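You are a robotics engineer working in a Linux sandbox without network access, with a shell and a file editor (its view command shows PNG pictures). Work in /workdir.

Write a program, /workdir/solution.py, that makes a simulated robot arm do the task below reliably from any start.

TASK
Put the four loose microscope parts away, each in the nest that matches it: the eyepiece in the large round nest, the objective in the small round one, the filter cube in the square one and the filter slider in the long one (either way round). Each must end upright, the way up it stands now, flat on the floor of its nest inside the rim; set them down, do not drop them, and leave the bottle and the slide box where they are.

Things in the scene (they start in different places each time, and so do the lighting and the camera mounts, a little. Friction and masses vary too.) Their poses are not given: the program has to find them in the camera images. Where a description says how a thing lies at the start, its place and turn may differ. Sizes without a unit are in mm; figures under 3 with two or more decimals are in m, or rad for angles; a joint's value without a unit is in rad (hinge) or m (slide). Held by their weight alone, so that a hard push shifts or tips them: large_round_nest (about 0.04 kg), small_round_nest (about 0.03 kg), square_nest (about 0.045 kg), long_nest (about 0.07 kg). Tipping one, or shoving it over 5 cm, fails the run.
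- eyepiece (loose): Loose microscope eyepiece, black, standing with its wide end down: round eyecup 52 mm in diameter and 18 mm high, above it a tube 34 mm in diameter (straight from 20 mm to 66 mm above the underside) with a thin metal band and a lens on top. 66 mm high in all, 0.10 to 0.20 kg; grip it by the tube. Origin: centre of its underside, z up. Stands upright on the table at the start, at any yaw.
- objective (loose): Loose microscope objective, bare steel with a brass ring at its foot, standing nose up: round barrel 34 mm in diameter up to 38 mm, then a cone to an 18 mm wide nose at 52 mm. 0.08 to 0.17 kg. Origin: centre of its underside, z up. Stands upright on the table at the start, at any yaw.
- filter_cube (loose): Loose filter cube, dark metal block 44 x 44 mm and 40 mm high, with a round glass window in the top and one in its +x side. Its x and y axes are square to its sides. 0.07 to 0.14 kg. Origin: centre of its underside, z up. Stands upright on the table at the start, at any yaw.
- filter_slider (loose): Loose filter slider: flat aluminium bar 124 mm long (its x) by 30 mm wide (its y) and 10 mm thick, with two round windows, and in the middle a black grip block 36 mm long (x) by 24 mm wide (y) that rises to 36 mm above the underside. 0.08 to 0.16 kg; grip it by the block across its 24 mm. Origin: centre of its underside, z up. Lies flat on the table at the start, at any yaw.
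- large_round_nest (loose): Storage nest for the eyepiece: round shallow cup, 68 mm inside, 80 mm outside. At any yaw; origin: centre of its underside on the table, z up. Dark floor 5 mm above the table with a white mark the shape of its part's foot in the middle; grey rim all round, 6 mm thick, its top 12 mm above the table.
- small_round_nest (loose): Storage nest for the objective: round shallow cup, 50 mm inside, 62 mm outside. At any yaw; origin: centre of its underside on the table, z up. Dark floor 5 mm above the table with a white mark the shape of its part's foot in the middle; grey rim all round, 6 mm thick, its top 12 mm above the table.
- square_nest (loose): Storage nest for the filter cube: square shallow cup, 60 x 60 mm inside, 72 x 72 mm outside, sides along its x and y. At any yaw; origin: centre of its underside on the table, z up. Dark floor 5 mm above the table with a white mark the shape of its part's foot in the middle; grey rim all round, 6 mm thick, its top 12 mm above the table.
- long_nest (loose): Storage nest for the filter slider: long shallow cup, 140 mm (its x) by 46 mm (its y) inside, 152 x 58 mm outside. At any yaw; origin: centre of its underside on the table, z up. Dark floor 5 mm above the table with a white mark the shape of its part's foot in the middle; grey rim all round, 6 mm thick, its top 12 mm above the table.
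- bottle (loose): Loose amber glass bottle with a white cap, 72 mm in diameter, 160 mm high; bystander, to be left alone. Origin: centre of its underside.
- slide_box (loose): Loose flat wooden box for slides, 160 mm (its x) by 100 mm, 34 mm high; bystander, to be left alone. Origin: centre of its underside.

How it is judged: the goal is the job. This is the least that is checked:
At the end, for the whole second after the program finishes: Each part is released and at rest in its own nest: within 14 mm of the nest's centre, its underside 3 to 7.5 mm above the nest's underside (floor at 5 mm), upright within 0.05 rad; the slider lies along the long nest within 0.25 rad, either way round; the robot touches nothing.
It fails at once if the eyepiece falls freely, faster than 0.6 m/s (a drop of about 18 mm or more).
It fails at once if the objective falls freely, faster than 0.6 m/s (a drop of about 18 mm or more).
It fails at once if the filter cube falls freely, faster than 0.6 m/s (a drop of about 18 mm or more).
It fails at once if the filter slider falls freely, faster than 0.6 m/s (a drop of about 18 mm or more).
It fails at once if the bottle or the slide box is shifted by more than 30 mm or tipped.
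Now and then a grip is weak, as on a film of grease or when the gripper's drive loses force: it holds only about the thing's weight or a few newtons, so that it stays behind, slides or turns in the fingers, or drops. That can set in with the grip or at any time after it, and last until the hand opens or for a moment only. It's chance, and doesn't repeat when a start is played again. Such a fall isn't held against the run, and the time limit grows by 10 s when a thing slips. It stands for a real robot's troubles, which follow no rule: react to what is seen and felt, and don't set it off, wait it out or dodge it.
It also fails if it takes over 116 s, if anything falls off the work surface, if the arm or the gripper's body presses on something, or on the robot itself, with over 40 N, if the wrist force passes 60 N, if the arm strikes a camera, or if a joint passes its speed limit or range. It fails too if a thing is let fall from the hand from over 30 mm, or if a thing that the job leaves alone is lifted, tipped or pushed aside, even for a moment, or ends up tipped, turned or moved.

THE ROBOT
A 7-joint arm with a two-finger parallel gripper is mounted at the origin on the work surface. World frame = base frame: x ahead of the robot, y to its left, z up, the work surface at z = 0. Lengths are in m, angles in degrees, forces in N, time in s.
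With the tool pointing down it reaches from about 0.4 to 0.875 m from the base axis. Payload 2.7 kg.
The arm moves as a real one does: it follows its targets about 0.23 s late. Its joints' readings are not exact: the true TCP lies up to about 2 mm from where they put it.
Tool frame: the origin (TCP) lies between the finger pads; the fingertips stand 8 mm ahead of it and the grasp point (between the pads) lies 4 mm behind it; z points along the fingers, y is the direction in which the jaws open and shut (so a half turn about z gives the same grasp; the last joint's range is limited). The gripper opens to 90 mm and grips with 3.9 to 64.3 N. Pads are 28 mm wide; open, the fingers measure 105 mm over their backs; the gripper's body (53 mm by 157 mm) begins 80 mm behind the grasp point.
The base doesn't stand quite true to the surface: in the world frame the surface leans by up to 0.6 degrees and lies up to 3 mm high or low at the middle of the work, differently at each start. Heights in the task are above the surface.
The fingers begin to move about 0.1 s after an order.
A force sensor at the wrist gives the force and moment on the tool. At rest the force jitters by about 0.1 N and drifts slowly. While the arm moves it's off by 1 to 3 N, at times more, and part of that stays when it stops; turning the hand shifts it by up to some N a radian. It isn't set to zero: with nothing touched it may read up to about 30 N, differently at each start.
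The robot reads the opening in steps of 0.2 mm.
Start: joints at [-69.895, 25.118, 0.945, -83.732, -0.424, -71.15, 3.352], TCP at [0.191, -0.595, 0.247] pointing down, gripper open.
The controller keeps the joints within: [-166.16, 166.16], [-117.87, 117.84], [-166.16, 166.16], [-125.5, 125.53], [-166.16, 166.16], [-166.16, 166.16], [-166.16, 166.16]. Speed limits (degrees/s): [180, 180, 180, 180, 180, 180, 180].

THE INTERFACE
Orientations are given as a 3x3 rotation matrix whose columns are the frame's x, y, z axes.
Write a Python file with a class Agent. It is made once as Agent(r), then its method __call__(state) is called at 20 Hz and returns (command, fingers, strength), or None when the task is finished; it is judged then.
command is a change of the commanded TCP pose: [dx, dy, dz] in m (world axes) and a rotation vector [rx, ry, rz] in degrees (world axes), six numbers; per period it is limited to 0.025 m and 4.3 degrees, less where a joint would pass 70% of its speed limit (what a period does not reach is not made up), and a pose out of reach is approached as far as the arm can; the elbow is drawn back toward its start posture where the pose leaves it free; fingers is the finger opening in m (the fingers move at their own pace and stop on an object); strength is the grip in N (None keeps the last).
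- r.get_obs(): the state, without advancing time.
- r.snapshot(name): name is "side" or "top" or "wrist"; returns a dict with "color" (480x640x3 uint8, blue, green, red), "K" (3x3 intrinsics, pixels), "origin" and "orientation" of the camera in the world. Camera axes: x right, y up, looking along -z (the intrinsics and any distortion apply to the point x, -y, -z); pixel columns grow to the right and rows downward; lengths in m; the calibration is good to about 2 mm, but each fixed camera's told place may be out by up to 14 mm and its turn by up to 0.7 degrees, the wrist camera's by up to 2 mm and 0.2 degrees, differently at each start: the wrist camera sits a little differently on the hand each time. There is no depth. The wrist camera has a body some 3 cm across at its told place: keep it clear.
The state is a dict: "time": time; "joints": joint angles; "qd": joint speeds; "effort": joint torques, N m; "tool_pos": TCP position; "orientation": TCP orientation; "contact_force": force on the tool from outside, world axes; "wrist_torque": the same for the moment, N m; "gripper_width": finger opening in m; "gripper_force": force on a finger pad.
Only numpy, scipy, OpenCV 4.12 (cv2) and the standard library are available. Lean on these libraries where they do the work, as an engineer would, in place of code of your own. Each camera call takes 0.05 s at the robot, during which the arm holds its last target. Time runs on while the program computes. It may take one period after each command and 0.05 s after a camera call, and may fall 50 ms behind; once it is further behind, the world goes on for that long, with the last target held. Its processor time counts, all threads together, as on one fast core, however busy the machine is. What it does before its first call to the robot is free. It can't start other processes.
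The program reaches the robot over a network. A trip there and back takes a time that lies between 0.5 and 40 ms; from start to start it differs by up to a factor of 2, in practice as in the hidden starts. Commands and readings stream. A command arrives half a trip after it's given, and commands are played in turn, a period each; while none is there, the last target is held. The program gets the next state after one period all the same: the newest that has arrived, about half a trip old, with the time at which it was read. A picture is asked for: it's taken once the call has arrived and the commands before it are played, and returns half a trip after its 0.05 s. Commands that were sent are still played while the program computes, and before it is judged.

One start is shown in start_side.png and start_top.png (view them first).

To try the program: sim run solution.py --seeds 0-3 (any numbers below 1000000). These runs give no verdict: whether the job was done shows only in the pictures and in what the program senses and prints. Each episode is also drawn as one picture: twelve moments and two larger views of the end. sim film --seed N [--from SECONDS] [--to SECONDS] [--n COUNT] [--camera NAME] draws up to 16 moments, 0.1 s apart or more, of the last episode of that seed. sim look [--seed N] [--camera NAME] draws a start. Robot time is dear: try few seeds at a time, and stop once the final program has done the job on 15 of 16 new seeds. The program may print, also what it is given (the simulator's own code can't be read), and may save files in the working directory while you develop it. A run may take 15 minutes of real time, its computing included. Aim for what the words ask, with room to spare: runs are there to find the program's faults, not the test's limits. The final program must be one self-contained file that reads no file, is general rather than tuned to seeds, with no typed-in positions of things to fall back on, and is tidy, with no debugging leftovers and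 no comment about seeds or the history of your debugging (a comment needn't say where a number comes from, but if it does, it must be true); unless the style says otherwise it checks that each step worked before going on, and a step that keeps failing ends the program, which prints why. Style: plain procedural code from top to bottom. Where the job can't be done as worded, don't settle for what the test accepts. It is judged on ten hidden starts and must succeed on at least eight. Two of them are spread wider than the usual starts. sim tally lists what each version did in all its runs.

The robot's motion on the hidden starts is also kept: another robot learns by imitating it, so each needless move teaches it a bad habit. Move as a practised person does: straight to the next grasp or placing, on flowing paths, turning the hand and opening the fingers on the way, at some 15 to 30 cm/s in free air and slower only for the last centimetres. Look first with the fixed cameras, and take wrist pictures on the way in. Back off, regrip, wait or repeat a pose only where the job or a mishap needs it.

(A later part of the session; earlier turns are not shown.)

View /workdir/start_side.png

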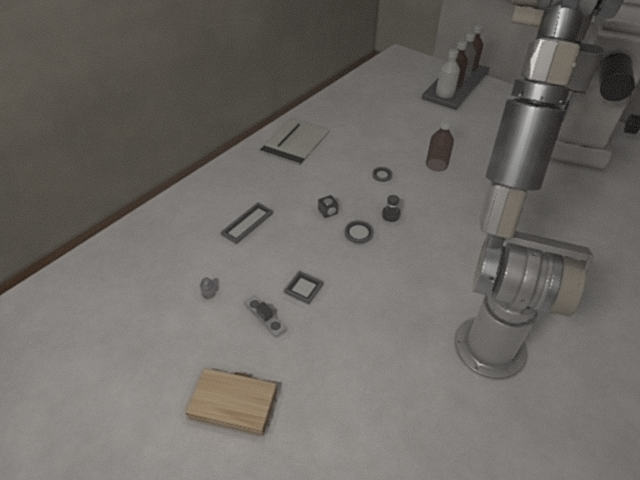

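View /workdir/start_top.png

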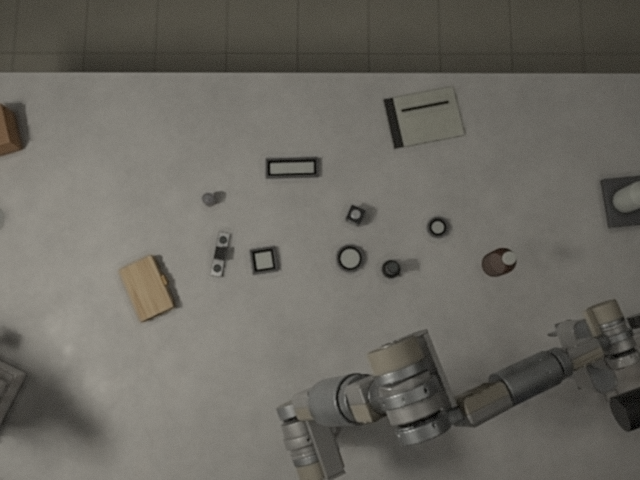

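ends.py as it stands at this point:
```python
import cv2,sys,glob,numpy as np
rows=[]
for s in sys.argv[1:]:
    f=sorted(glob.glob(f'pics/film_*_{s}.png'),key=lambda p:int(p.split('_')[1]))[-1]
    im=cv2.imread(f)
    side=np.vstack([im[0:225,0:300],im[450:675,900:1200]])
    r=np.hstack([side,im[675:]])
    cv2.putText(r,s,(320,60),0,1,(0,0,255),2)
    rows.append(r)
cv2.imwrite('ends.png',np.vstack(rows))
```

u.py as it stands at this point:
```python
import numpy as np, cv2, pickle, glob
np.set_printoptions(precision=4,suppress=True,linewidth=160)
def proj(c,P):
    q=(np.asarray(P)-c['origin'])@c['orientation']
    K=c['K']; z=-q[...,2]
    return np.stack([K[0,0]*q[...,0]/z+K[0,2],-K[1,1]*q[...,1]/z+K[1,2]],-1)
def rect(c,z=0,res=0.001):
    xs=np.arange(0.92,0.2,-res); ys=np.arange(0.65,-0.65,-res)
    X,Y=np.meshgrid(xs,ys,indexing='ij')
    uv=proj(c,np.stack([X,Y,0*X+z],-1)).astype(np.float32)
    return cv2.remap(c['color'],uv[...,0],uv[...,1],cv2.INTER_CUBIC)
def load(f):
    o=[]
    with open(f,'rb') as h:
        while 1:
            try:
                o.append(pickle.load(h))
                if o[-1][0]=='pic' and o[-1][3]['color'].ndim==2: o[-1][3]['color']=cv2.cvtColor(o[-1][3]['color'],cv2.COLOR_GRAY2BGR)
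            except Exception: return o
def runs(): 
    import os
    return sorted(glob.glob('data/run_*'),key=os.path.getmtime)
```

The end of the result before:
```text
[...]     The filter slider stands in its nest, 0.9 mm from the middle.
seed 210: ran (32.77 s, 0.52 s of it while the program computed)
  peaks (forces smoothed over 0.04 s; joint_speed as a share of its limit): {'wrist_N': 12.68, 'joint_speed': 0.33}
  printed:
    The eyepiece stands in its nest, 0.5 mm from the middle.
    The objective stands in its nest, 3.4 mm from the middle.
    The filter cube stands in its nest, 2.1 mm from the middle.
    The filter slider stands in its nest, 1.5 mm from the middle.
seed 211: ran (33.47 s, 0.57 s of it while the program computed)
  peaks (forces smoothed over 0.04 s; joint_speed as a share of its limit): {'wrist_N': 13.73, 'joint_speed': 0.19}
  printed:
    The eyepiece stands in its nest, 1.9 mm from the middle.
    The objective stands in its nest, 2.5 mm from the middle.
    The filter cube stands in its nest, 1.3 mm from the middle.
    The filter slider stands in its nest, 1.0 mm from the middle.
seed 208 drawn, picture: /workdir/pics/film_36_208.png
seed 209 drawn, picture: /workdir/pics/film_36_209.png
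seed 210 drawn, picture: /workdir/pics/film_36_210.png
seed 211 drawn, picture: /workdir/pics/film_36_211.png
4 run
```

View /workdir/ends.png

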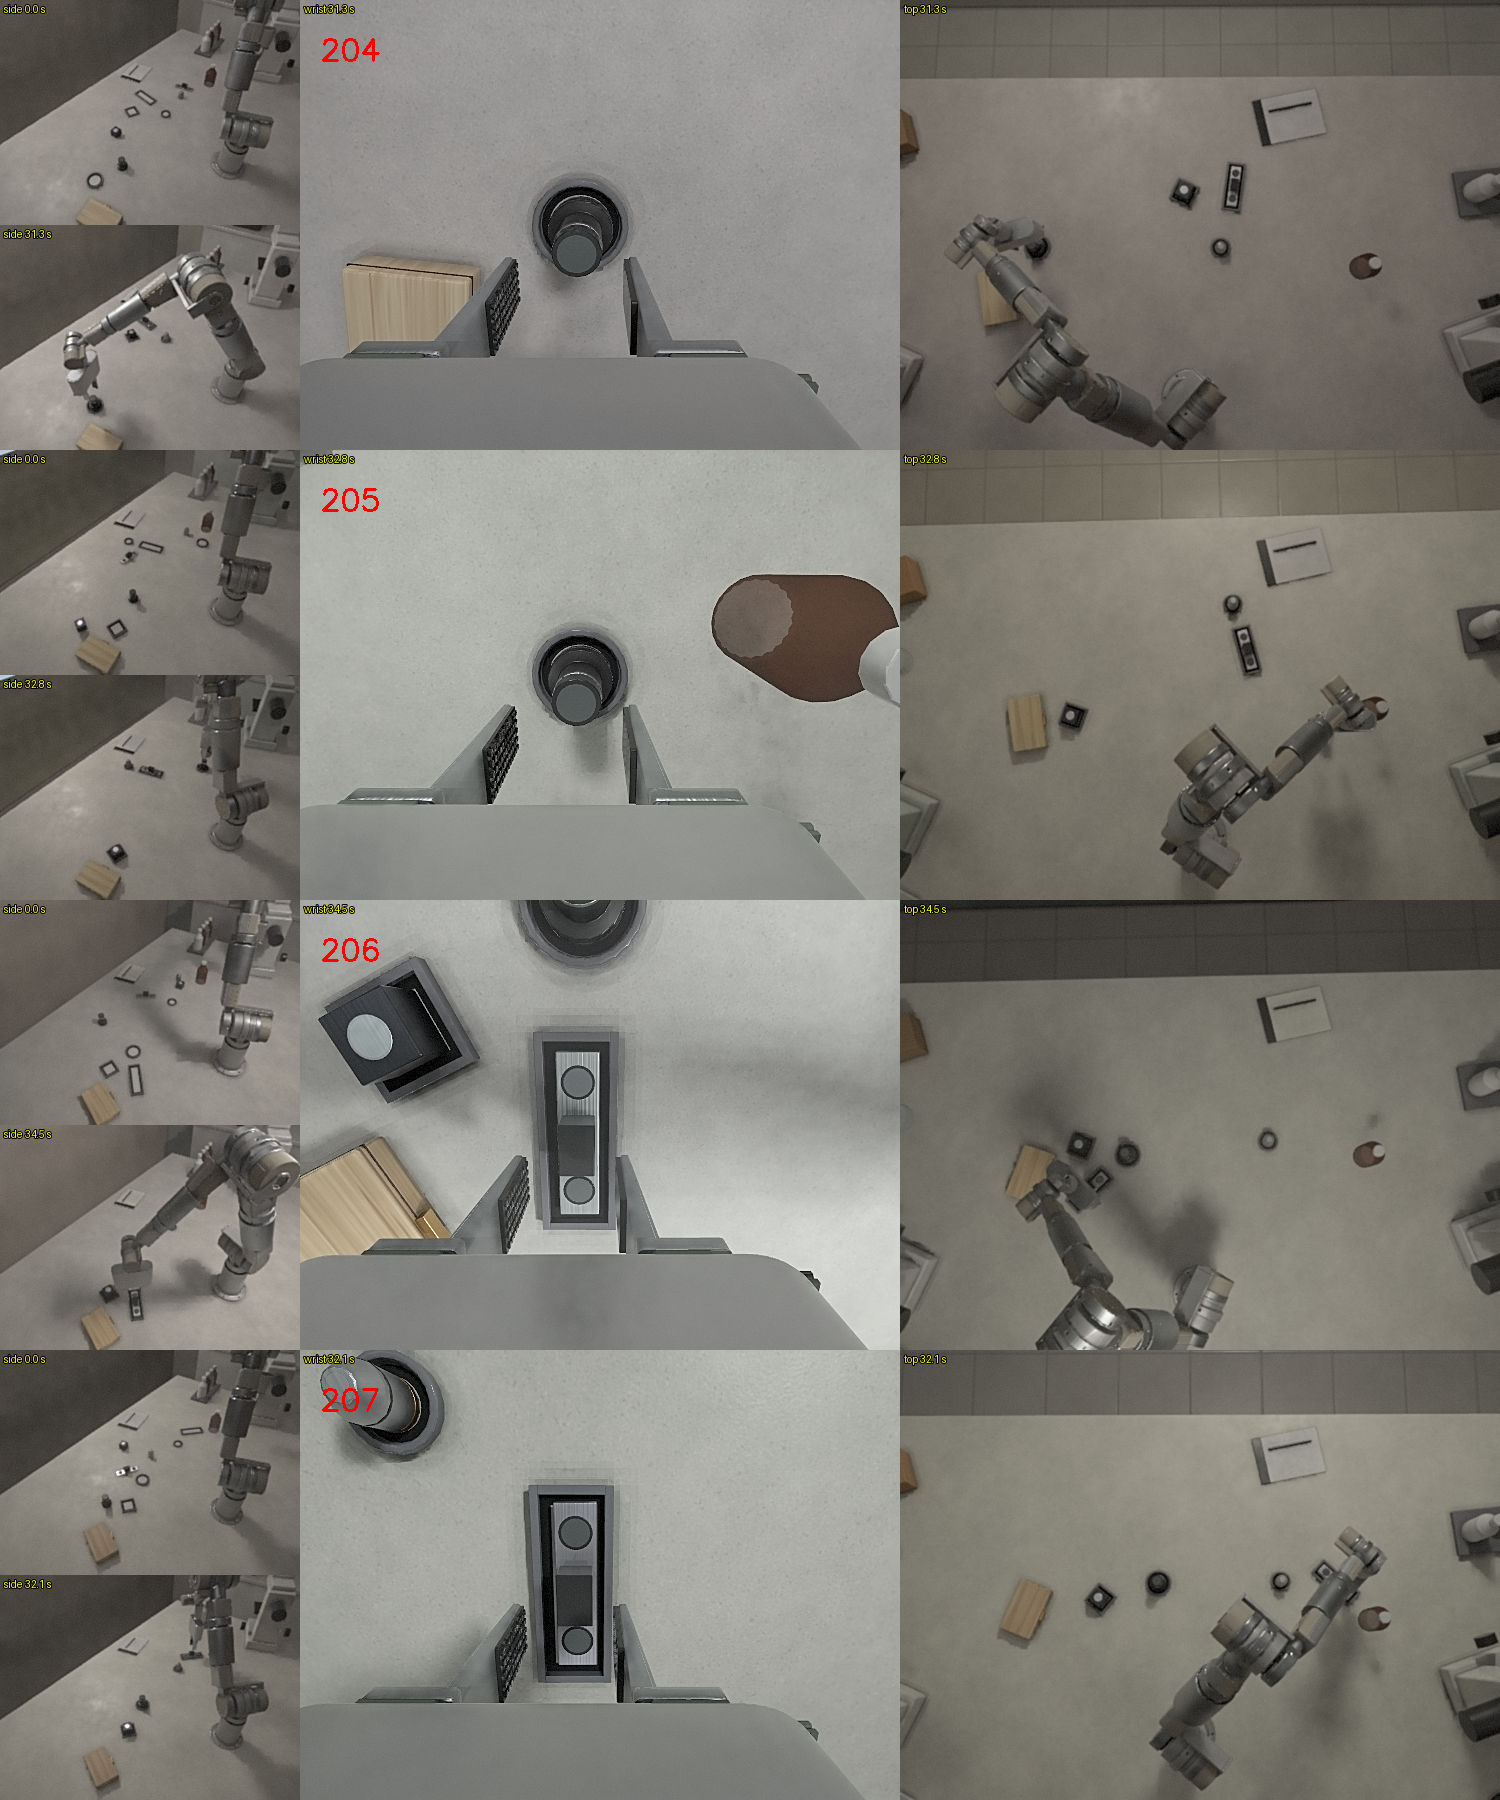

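```bash
cd /workdir && python3 ends.py 208 209 210 211; sim film --seed 204 --from 2 --to 7 --n 16 --camera wrist; grep -n "slipped" -B30 -A12 solution.py | sed -n 1,140p
```

View /workdir/ends.png

```text
picture: /workdir/pics/part_2_204.png
916-        if error[2] > RIM_ABOVE_FLOOR and np.linalg.norm(error[:2]) > 0.0035:
917-            speed = np.clip(8 * (height - RIM_ABOVE_FLOOR - 0.002), 0, 0.06)
918-        yield from command(robot, steered(robot, goal, trim) + [0, 0, height - speed * PERIOD, 0, 0])
919-    else:
920-        robot.clear_height = goal[2] + CARRY_HEIGHT
921-        return False
922-    return True
923-
924-
925-def open_fingers(robot, name):
926-    """Stops pressing down and opens the fingers."""
927-    robot.fingers = PARTS[name].width + FINGER_ROOM
928-    rest = np.r_[robot.target[:2], robot.state["tool_pos"][2] + 0.0005, robot.target[3:]]
929-    for _ in range(20):
930-        yield from command(robot, rest)
931-        if robot.state["gripper_width"] > PARTS[name].width + 0.002:
932-            return
933-    raise GiveUp("the fingers do not open")
934-
935-
936-def let_go(robot):
937-    held, pos, rot = robot.held, robot.state["tool_pos"], robot.state["orientation"]
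938-    part = new_thing(held.name, pos + rot @ held.pos, rot @ held.rot, RELEASED_SPREAD)
939-    robot.things[held.name], robot.held = part, None
940-    robot.just_placed = [part.name]
941-    robot.clear_height = top_of(part) + 0.035
942-    yield from open_fingers(robot, part.name)
943-
944-
945-def note_drop(robot):
946:    """Notes about where the part that slipped out is, and doubts the things it may have knocked."""
947-    name, robot.held = robot.held.name, None
948:    print(f"The {name} slipped out of the fingers.")
949-    for thing in robot.things.values():
950-        if thing.name not in BYSTANDERS and np.linalg.norm((thing.pos - robot.landing)[:2]) < 0.1:
951-            thing.cov, thing.sightings = loosened(thing, [0.006, 0.006, 0, 0, 0, 0.1]).cov, 0
952-    robot.things[name] = new_thing(name, robot.landing * [1, 1, 0], np.eye(3), LOST_SPREAD)
953-    robot.clear_height = robot.target[2] + 0.02
954-
955-
956-def move_to(robot, pose, opening=None):
957-    yield from travel(robot, lambda: pose, opening=opening)
958-    robot.clear_height, robot.just_placed = 0.0, []
959-    yield from wait(robot, 0.3)
960-
```

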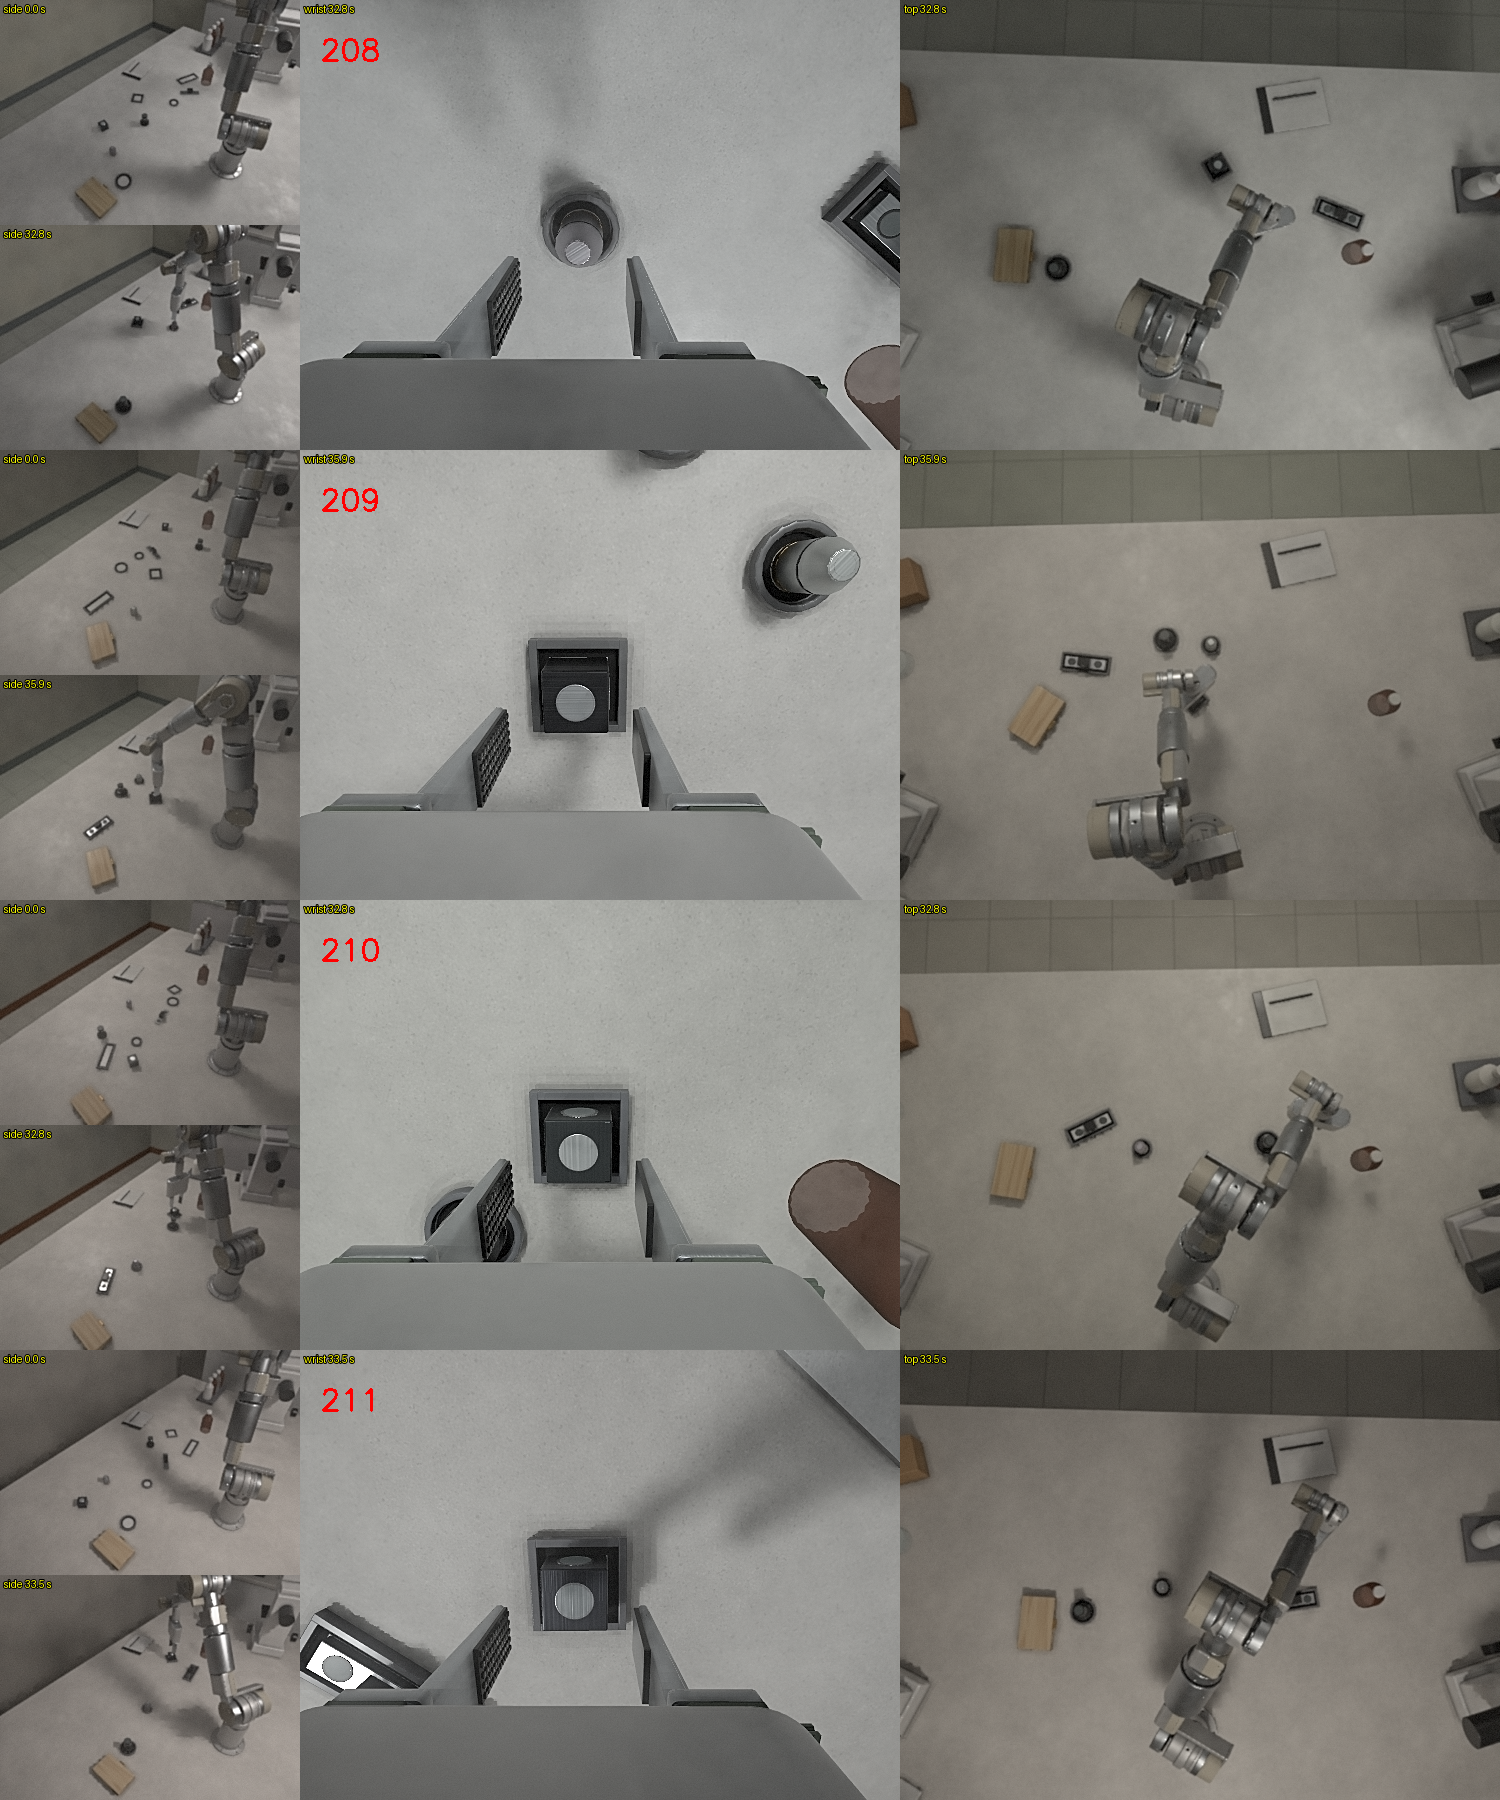

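View /workdir/pics/part_2_204.png

```bash
cd /workdir && sim film --seed 209 --from 9 --to 16.5 --n 16 --camera wrist; sim tally | tail -1
```

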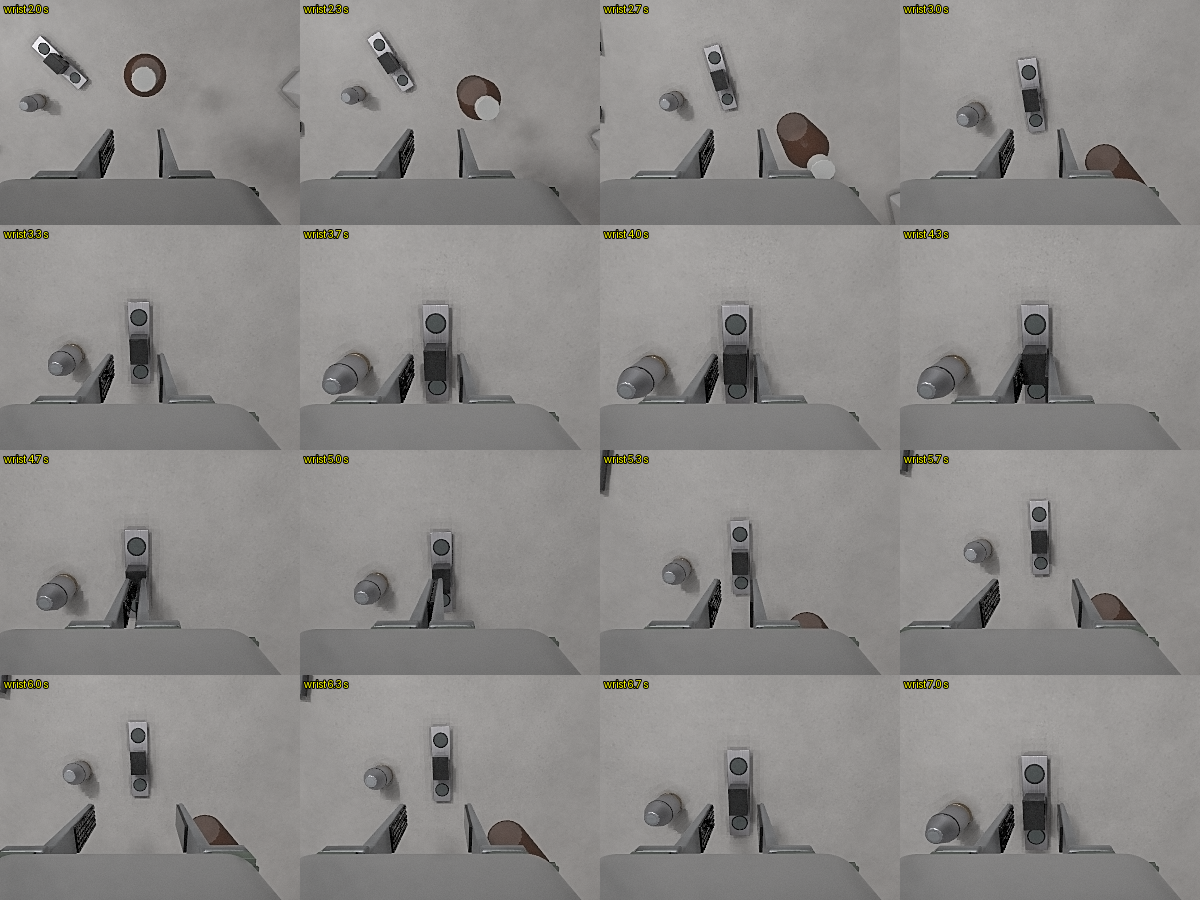

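```text
picture: /workdir/pics/part_3_209.png
version 11, solution.py as it stands: 12 runs, on seeds 200-211; peak wrist force 30 N, highest fall 0 mm, largest shift of a thing to be left alone 0 mm
```

View /workdir/pics/part_3_209.png

```bash
cd /workdir && cat show.py; ls -la data/run_*; grep -n "^def grasp\|^def pick\|^def take\|^def close" solution.py; sed -n 760,860p solution.py
```

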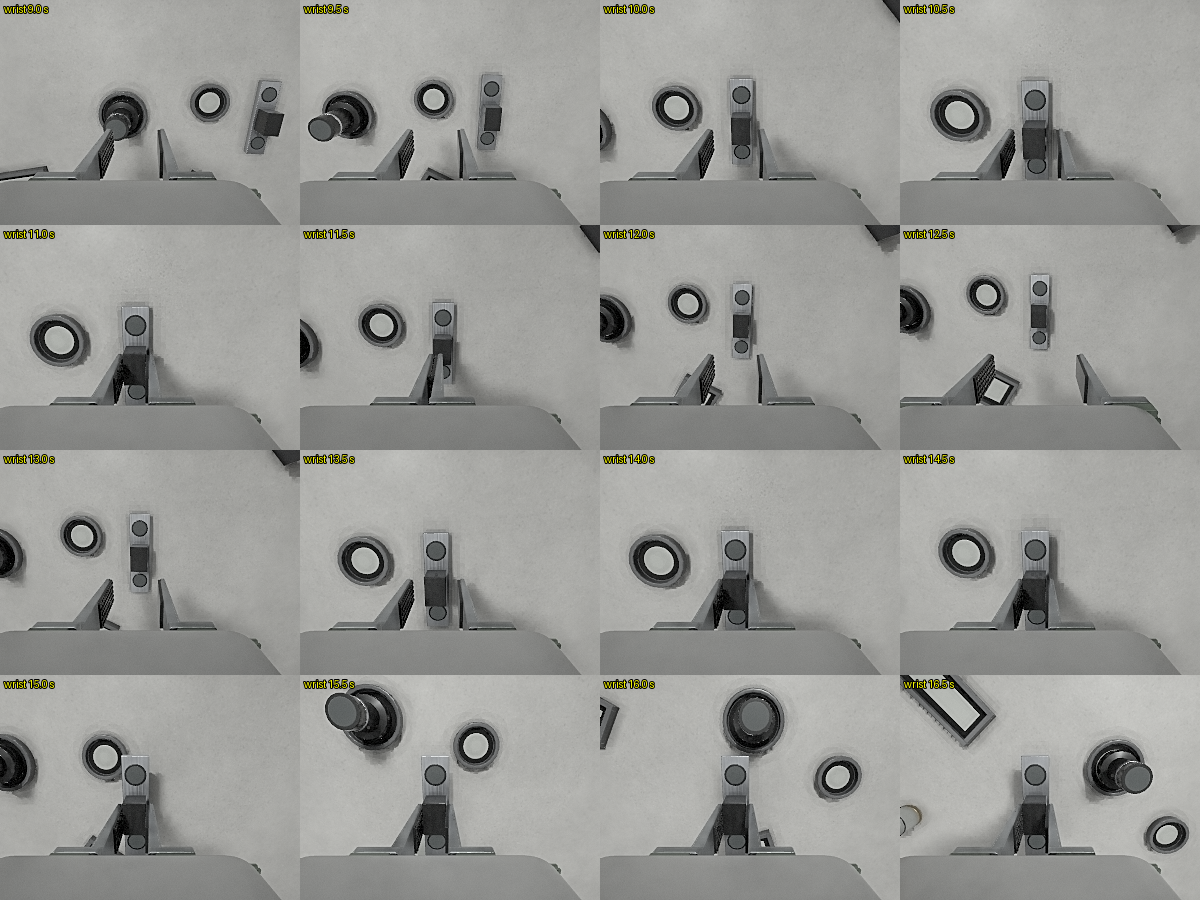

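```text
from u import *; import sys
f=sys.argv[1]; f=f if '/' in f else runs()[int(f)]; t0,t1=float(sys.argv[2]),float(sys.argv[3]); mode=sys.argv[4] if len(sys.argv)>4 else 'ls'
np.set_printoptions(precision=1)
for k,t,a,b in load(f):
    if not t0<=t<=t1: continue
    if k=='st' and 's' in mode: print(f"{t:6.2f}",a['tool_pos']*1000,(b[0][:3]-a['tool_pos'])*1000,f"y{np.degrees(b[0][3]):.0f} p{np.degrees(b[0][4]):.1f}",a['contact_force'],f"w{a['gripper_width']*1000:.1f} f{a['gripper_force']:.1f} {b[2]*1000:.0f}ms")
    if k=='log' and 'l' in mode and b is not None:
        if hasattr(b,'pos'): print(f"{t:6.2f}   ",a,b.pos*1000,b.rot[:2,2]*100,f"yaw{np.degrees(np.arctan2(b.rot[1,0],b.rot[0,0])):.1f}",f"q{getattr(b,'quality',0):.2f} sh{getattr(b,'share',0):.2f}")
        else: print(f"{t:6.2f}   ",a,b)
-rw-r--r-- 1 agent agent 65067712 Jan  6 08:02 data/run_222536626_4700.pkl
-rw-r--r-- 1 agent agent 63227398 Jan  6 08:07 data/run_222824898_8506.pkl
-rw-r--r-- 1 agent agent 67108864 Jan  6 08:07 data/run_222824914_8503.pkl
-rw-r--r-- 1 agent agent 67108864 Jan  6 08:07 data/run_222824929_8504.pkl
-rw-r--r-- 1 agent agent 27958433 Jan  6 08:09 data/run_222930933_23767.pkl
-rw-r--r-- 1 agent agent 40092800 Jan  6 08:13 data/run_223177125_28149.pkl
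-rw-r--r-- 1 agent agent 33078866 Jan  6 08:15 data/run_223289750_3005.pkl
-rw-r--r-- 1 agent agent 36403396 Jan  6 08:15 data/run_223289808_3002.pkl
-rw-r--r-- 1 agent agent 31548028 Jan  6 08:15 data/run_223289823_3003.pkl
-rw-r--r-- 1 agent agent 25858358 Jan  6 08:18 data/run_223484401_20173.pkl
-rw-r--r-- 1 agent agent 22970685 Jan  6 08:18 data/run_223484407_20179.pkl
-rw-r--r-- 1 agent agent 28600096 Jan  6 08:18 data/run_223484428_20177.pkl
-rw-r--r-- 1 agent agent 26755167 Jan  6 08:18 data/run_223484443_20176.pkl
490:def take_wrist_picture(robot):
605:def grasp_pose(part, yaw, pitch):
856:def take(robot, part, yaw, pitch):
    return np.r_[0, np.cumsum(2 * steps / (speed[1:] + speed[:-1]))], poses, left


# ---------------------------------------------------------------- moving
# From here on, functions that move the robot are generators: each `yield` is one period's command.
def command(robot, pose):
    """Steps the commanded pose towards `pose`, as far as one period allows."""
    step = pose - robot.target
    step = step / max(1, np.linalg.norm(step[:3]) / 0.023, np.linalg.norm(step[3:]) / np.radians(4.2))
    turn = Rotation.from_matrix(tool_rotation(robot.target + step) @ tool_rotation(robot.target).T)
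    robot.target = robot.target + step
    yield np.r_[step[:3], turn.as_rotvec(degrees=True)], robot.fingers, GRIP_FORCE


def wait(robot, seconds):
    for _ in range(round(seconds / PERIOD)):
        yield from command(robot, robot.target)


def steered(robot, goal, trim):
    """The goal, overdrawn so that the hand's level place and heading close in on it. Adds to `trim`."""
    error = (goal - measured_pose(robot)) * [1, 1, 0, 1, 0]
    trim += 0.04 * error
    return goal + trim + 0.6 * error


def part_is_gone(robot):
    """Whether the fingers have closed on nothing. Until they begin to, notes where the part would land."""
    if not robot.held:
        return False
    if robot.state["gripper_width"] > PARTS[robot.held.name].width - 0.003:
        robot.landing = (robot.state["tool_pos"] + robot.target[:3] / 4) / 1.25
    return robot.state["gripper_width"] < 0.012


def unchecked(robot):
    """The part just placed and its nest, until the part has been seen there twice."""
    return [name for part in robot.just_placed if robot.things[part].sightings < 2 for name in (part, PARTS[part].nest)]


def worth_a_picture(robot, goal_thing):
    pos, rot = robot.state["tool_pos"], robot.state["orientation"]
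    camera = {"K": robot.mount["K"], "origin": pos + rot @ robot.mount["origin"],
              "orientation": rot @ robot.mount["orientation"]}
    wanted = [robot.things[name] for name in unchecked(robot)] + ([goal_thing] if goal_thing else [])
    return bool(robot.held or newcomers(robot, camera) or any(in_view(camera, thing) for thing in wanted))


def travel(robot, aim, drop=0.0, goal_thing=None, opening=None, end_speed=0.01):
    """Flows to the pose that aim() gives, following it as wrist pictures on the way refine it.

    The hand first rises clear of what it was at, and sets its fingers to `opening` then. It ends straight
    down by `drop`, but not before the wrist camera has confirmed `goal_thing`. Returns whether it got there.
    """
    planned = aim()
    rise = max(robot.clear_height - robot.target[2], 0)
    width = robot.state["gripper_width"]
    route = plan_route(robot, planned, rise, drop, max(opening or 0, width))
    rounding, top_speed = (0.013, CARRYING_SPEED) if robot.held else (0.02, SPEED)
    times, poses, left = time_route(route, rounding, top_speed, end_speed)
    pose_at = interp1d(times, poses, axis=0, bounds_error=False, fill_value=(poses[0], poses[-1]))
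    clear_from = np.interp(rise, left[0] - left, times)
    descent_from = np.interp(-drop, -left, times)
    largest_step = np.array([0.004, 0.004, 0.002, 0.02, 0.02])
    correction, clock, pace, elapsed = np.zeros(5), 0.0, 1.0, PERIOD
    began = robot.state["time"]
    pictured = -np.inf if robot.held else began
    calm = robot.state["contact_force"]
    while clock < times[-1]:
        now = robot.state["time"]
        if part_is_gone(robot) or now - began > times[-1] + 1.5:
            return False
        calm = calm + 0.1 * (robot.state["contact_force"] - calm)
        if now - began > 0.6 and np.linalg.norm(robot.state["contact_force"] - calm) > BUMP_FORCE:
            yield from command(robot, measured_pose(robot))
            return False
        pending = aim() - planned - correction if clock > min(clear_from, descent_from) else np.zeros(5)
        correction += np.clip(0.35 * pending, -largest_step, largest_step)
        unsure = goal_thing and (not goal_thing.sightings or np.linalg.norm(pending[:2]) > 0.003)
        losing_part = robot.held and robot.state["gripper_width"] < width - 0.001
        width = robot.state["gripper_width"]
        pace = np.clip(pace + (-0.34 if losing_part or (unsure and clock > descent_from) else 0.34), 0, 1)
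        clock += pace * elapsed
        if opening and clock > clear_from:
            robot.fingers = opening
        # The arm holds its target while a picture is taken; leading by half of that keeps the motion even.
        picture_due = now - pictured > PICTURE_INTERVAL and worth_a_picture(robot, goal_thing)
        yield from command(robot, pose_at(clock + picture_due * pace * PERIOD / 2) + correction)
        elapsed = 2 * PERIOD if picture_due else PERIOD
        if picture_due:
            pictured = now
            look_with_wrist(robot, ([goal_thing.name] if goal_thing else []) + unchecked(robot))
    return True


# ---------------------------------------------------------------- the job
def take(robot, part, yaw, pitch):
    """Goes to a part and grips it. Returns whether it is in the hand."""
    spec = PARTS[part.name]
    drop = top_of(part) + 0.045 - grasp_pose(part, yaw, pitch)[2]
    arrived = yield from travel(robot, lambda: grasp_pose(part, yaw, pitch), drop, part, spec.width + FINGER_ROOM)
```

```bash
cd /workdir && sed -n 856,885p solution.py; cat > slips.py <<'E'
from u import *
np.set_printoptions(precision=1,suppress=True)
for f in runs():
    try:
        S=[]
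        for k,t,a,b in load(f):
            if k=='st': S.append((t,a))
    except Exception as e: pass
    i=0
    while i<len(S)-15:
        t,a=S[i]
        if 0.022<a['gripper_width']<0.0255 and a['gripper_force']>1 and (i==0 or S[i-3][1]['gripper_width']>0.026):
            seg=S[i:i+14]
            print(f[-14:],f"t{t:.1f} z{a['tool_pos'][2]*1000:.1f}",'w',np.array([s[1]['gripper_width']*1000 for s in seg[::2]]),'f',np.array([s[1]['gripper_force'] for s in seg[::2]]),'dz',np.array([(s[1]['tool_pos'][2]-a['tool_pos'][2])*1000 for s in seg[::2]]))
            i+=20
        i+=1
E
python3 slips.py
```

```text
def take(robot, part, yaw, pitch):
    """Goes to a part and grips it. Returns whether it is in the hand."""
    spec = PARTS[part.name]
    drop = top_of(part) + 0.045 - grasp_pose(part, yaw, pitch)[2]
    arrived = yield from travel(robot, lambda: grasp_pose(part, yaw, pitch), drop, part, spec.width + FINGER_ROOM)
    robot.just_placed = []
    robot.clear_height = top_of(part) + 0.035
    if not arrived:
        return False
    goal, width, trim = grasp_pose(part, yaw, pitch), np.inf, np.zeros(5)
    for _ in range(40):
        error = goal - measured_pose(robot)
        if abs(error[2]) < 0.008 and np.linalg.norm(error[:2]) < 0.004:
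            robot.fingers = 0.0
        squeezing = robot.state["gripper_force"] > 0.5
        if robot.fingers == 0 and squeezing and width - robot.state["gripper_width"] < 0.001:
            break
        width = robot.state["gripper_width"]
        yield from command(robot, robot.target if squeezing else steered(robot, goal, trim))
    if abs(robot.state["gripper_width"] - spec.width) > 0.004:
        return False
    pos, rot = robot.state["tool_pos"], robot.state["orientation"]
    squared_up = turn_z(measured_pose(robot)[3] - goal[3]) @ part.rot
    robot.held = new_thing(part.name, (part.pos - pos) @ rot * [1, 0, 1], rot.T @ squared_up, GRIPPED_SPREAD)
    robot.clear_height, robot.landing = pos[2] + CARRY_HEIGHT, pos
    del robot.things[part.name]
    return True


def touches(forces, height):
36626_4700.pkl t3.4 z24.4 w [23.9 23.9 23.9 23.9 23.9 23.9 23.9] f [30.1 30.  21.4 17.9 17.9 17.9 17.9] dz [ 0.   0.   0.   0.1  9.1 21.2 33.7]
24929_8504.pkl t11.9 z23.1 w [23.9 23.9 23.9 23.9 23.9 23.9 23.9] f [25.  25.  25.  24.9 24.9 24.9 24.9] dz [ 0.  -0.   0.   1.6 20.  32.4 45.5]
24914_8503.pkl t17.3 z21.1 w [23.9 23.9 23.9 23.9 23.9  9.3  1.2] f [25.1 25.   6.5  5.1  5.1  0.   0. ] dz [ 0.  -0.   0.   0.3 12.8 26.9 38.6]
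24914_8503.pkl t20.7 z19.3 w [23.9 23.9 23.9 23.9 23.9 23.9 23.9] f [25.1 25.  25.  25.  25.  25.  25. ] dz [ 0.  -0.   0.   0.1 11.3 25.5 37.9]
24898_8506.pkl t10.2 z18.9 w [23.9 23.9 23.9 23.9 23.9 23.9 23.9] f [25.1 25.  25.  25.  25.  25.  25. ] dz [ 0.   0.   0.3  1.4 13.1 27.4 39.2]
0933_23767.pkl t3.6 z24.2 w [23.9 23.9 23.9 23.9 23.9 23.9 23.9] f [18. 18. 18. 18. 18. 18. 18.] dz [ 0.   0.   0.   3.  24.9 37.8 51.1]
0933_23767.pkl t8.5 z23.5 w [23.9 23.9 23.9 23.9 23.9 23.9 23.9] f [18. 18. 18. 18. 18. 18. 18.] dz [ 0.   0.   0.   4.1 25.5 38.1 50.8]
7125_28149.pkl t3.6 z24.4 w [23.9 23.9 23.9 23.9 23.9 23.9 23.9] f [18. 18. 18. 18. 18. 18. 18.] dz [ 0.  -0.   0.   3.  24.9 37.7 51.1]
89823_3003.pkl t24.4 z23.8 w [24.1 24.1 24.1 24.1 24.1 24.1 24.1] f [18.  18.  18.  17.9 17.9 17.9 17.9] dz [ 0.  -0.  -0.   0.4  8.1 32.2 42.3]
89750_3005.pkl t34.7 z28.5 w [23.9 23.9 23.9 23.9 23.9 23.9 23.9] f [18. 18. 18. 18. 18. 18. 18.] dz [ 0.  -0.   0.   1.7 18.3 31.7 41.5]
89808_3002.pkl t3.5 z18.8 w [23.9 23.9 23.9 23.9 23.9 23.9 23.9] f [18. 18. 18. 18. 18. 18. 18.] dz [ 0.   0.   0.   2.  19.3 31.8 41.7]
4407_20179.pkl t17.0 z19.3 w [23.9 23.9 23.9 23.9 23.9 23.9 23.9] f [18. 18. 18. 18. 18. 18. 18.] dz [ 0.  -0.  -0.3  0.2 16.5 31.8 43.9]
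4401_20173.pkl t11.9 z24.5 w [23.9 23.9 23.9 23.9 22.6  3.7  0.5] f [18.1 18.   6.2  5.9  0.3  0.   0. ] dz [ 0.  -0.  -0.9  1.7 19.4 35.2 48.2]
4401_20173.pkl t15.2 z23.8 w [23.9 23.9 23.9 23.9 23.9 23.9 23.9] f [18.1 18.  18.  18.  18.  18.  18. ] dz [ 0.  -0.  -0.   1.5 10.2 32.1 42.5]
4428_20177.pkl t12.6 z19.4 w [23.9 23.9 23.9 23.9 23.9 23.9 23.9] f [18. 18. 18. 18. 18. 18. 18.] dz [ 0.  -0.3 -0.7  4.7 25.7 38.5 49.7]
4443_20176.pkl t24.7 z19.2 w [23.9 23.9 23.9 23.9 23.9 23.9 23.9] f [17.9 18.  18.  18.  18.  18.  18. ] dz [ 0.  -0.  -0.   0.7 18.5 33.  43.1]
```

```bash
cd /workdir && sim run solution.py --seeds 212-215; python3 ends.py 212 213 214 215; sim tally | tail -1
```

View /workdir/ends.png

```text
seed 212: ran (28.87 s, 0.58 s of it while the program computed)
  peaks (forces smoothed over 0.04 s; joint_speed as a share of its limit): {'wrist_N': 19.56, 'joint_speed': 0.24}
  printed:
    The eyepiece stands in its nest, 1.1 mm from the middle.
    The objective stands in its nest, 1.2 mm from the middle.
    The filter cube stands in its nest, 2.8 mm from the middle.
    The filter slider stands in its nest, 0.9 mm from the middle.
seed 213: ran (31.71 s, 0.53 s of it while the program computed)
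  peaks (forces smoothed over 0.04 s; joint_speed as a share of its limit): {'wrist_N': 16.86, 'joint_speed': 0.33}
  printed:
    The eyepiece stands in its nest, 0.3 mm from the middle.
    The objective stands in its nest, 0.5 mm from the middle.
    The filter cube stands in its nest, 1.1 mm from the middle.
    The filter slider stands in its nest, 0.8 mm from the middle.
seed 214: ran (31.76 s, 0.67 s of it while the program computed)
  peaks (forces smoothed over 0.04 s; joint_speed as a share of its limit): {'wrist_N': 15.32, 'joint_speed': 0.25}
  printed:
    The eyepiece stands in its nest, 2.3 mm from the middle.
    The objective stands in its nest, 2.3 mm from the middle.
    The filter cube stands in its nest, 1.1 mm from the middle.
    The filter slider stands in its nest, 1.8 mm from the middle.
seed 215: ran (35.12 s, 0.57 s of it while the program computed)
  peaks (forces smoothed over 0.04 s; joint_speed as a share of its limit): {'wrist_N': 9.92, 'joint_speed': 0.3}
  printed:
    The eyepiece stands in its nest, 1.9 mm from the middle.
    The objective stands in its nest, 0.4 mm from the middle.
    The filter cube stands in its nest, 1.2 mm from the middle.
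    The filter slider stands in its nest, 0.6 mm from the middle.
seed 212 drawn, picture: /workdir/pics/film_40_212.png
seed 213 drawn, picture: /workdir/pics/film_40_213.png
seed 214 drawn, picture: /workdir/pics/film_40_214.png
seed 215 drawn, picture: /workdir/pics/film_40_215.png
4 run
version 11, solution.py as it stands: 16 runs, on seeds 200-215; peak wrist force 30 N, highest fall 0 mm, largest shift of a thing to be left alone 0 mm
```

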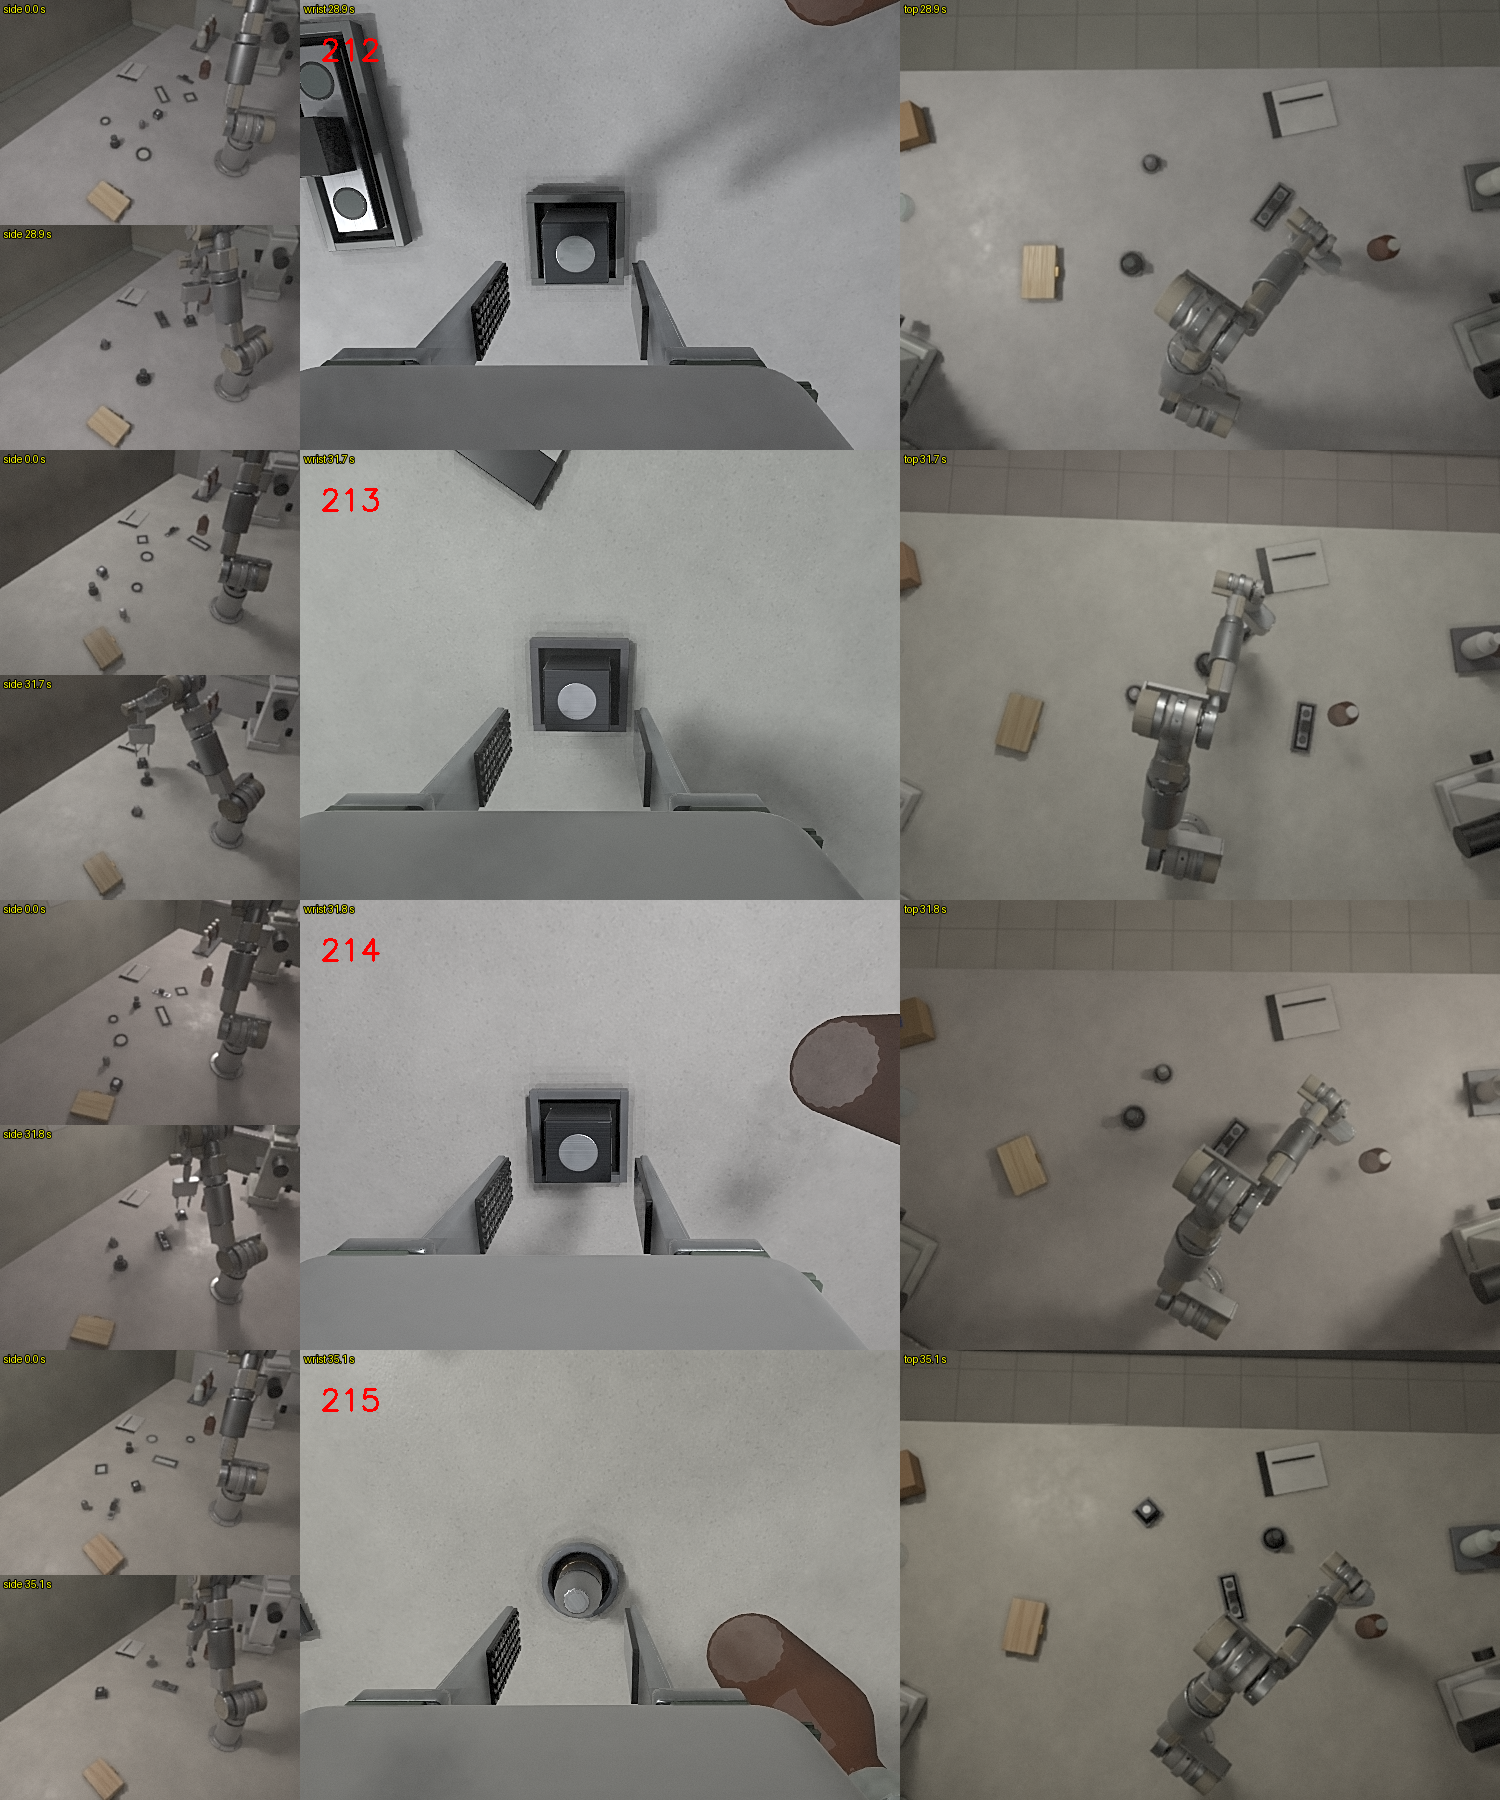

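```bash
cd /workdir && md5sum solution.py; grep -n "^import\|^from\|open(\|seed\|debug\|print(" solution.py; python3 -m pyflakes solution.py 2>&1 | head
```

```text
521a76a8ae318d5254f918ec33406cb1  solution.py
9:from itertools import permutations
10:from types import SimpleNamespace
12:import cv2
13:import numpy as np
14:from scipy.interpolate import interp1d
15:from scipy.ndimage import gaussian_filter1d
16:from scipy.spatial.transform import Rotation
948:    print(f"The {name} slipped out of the fingers.")
1028:        print(f"The {name} was not gripped.")
1078:                print(f"The {part} stands in its nest, {1000 * offset:.1f} mm from the middle.")
1116:            print(f"Giving up: {reason}.")
```

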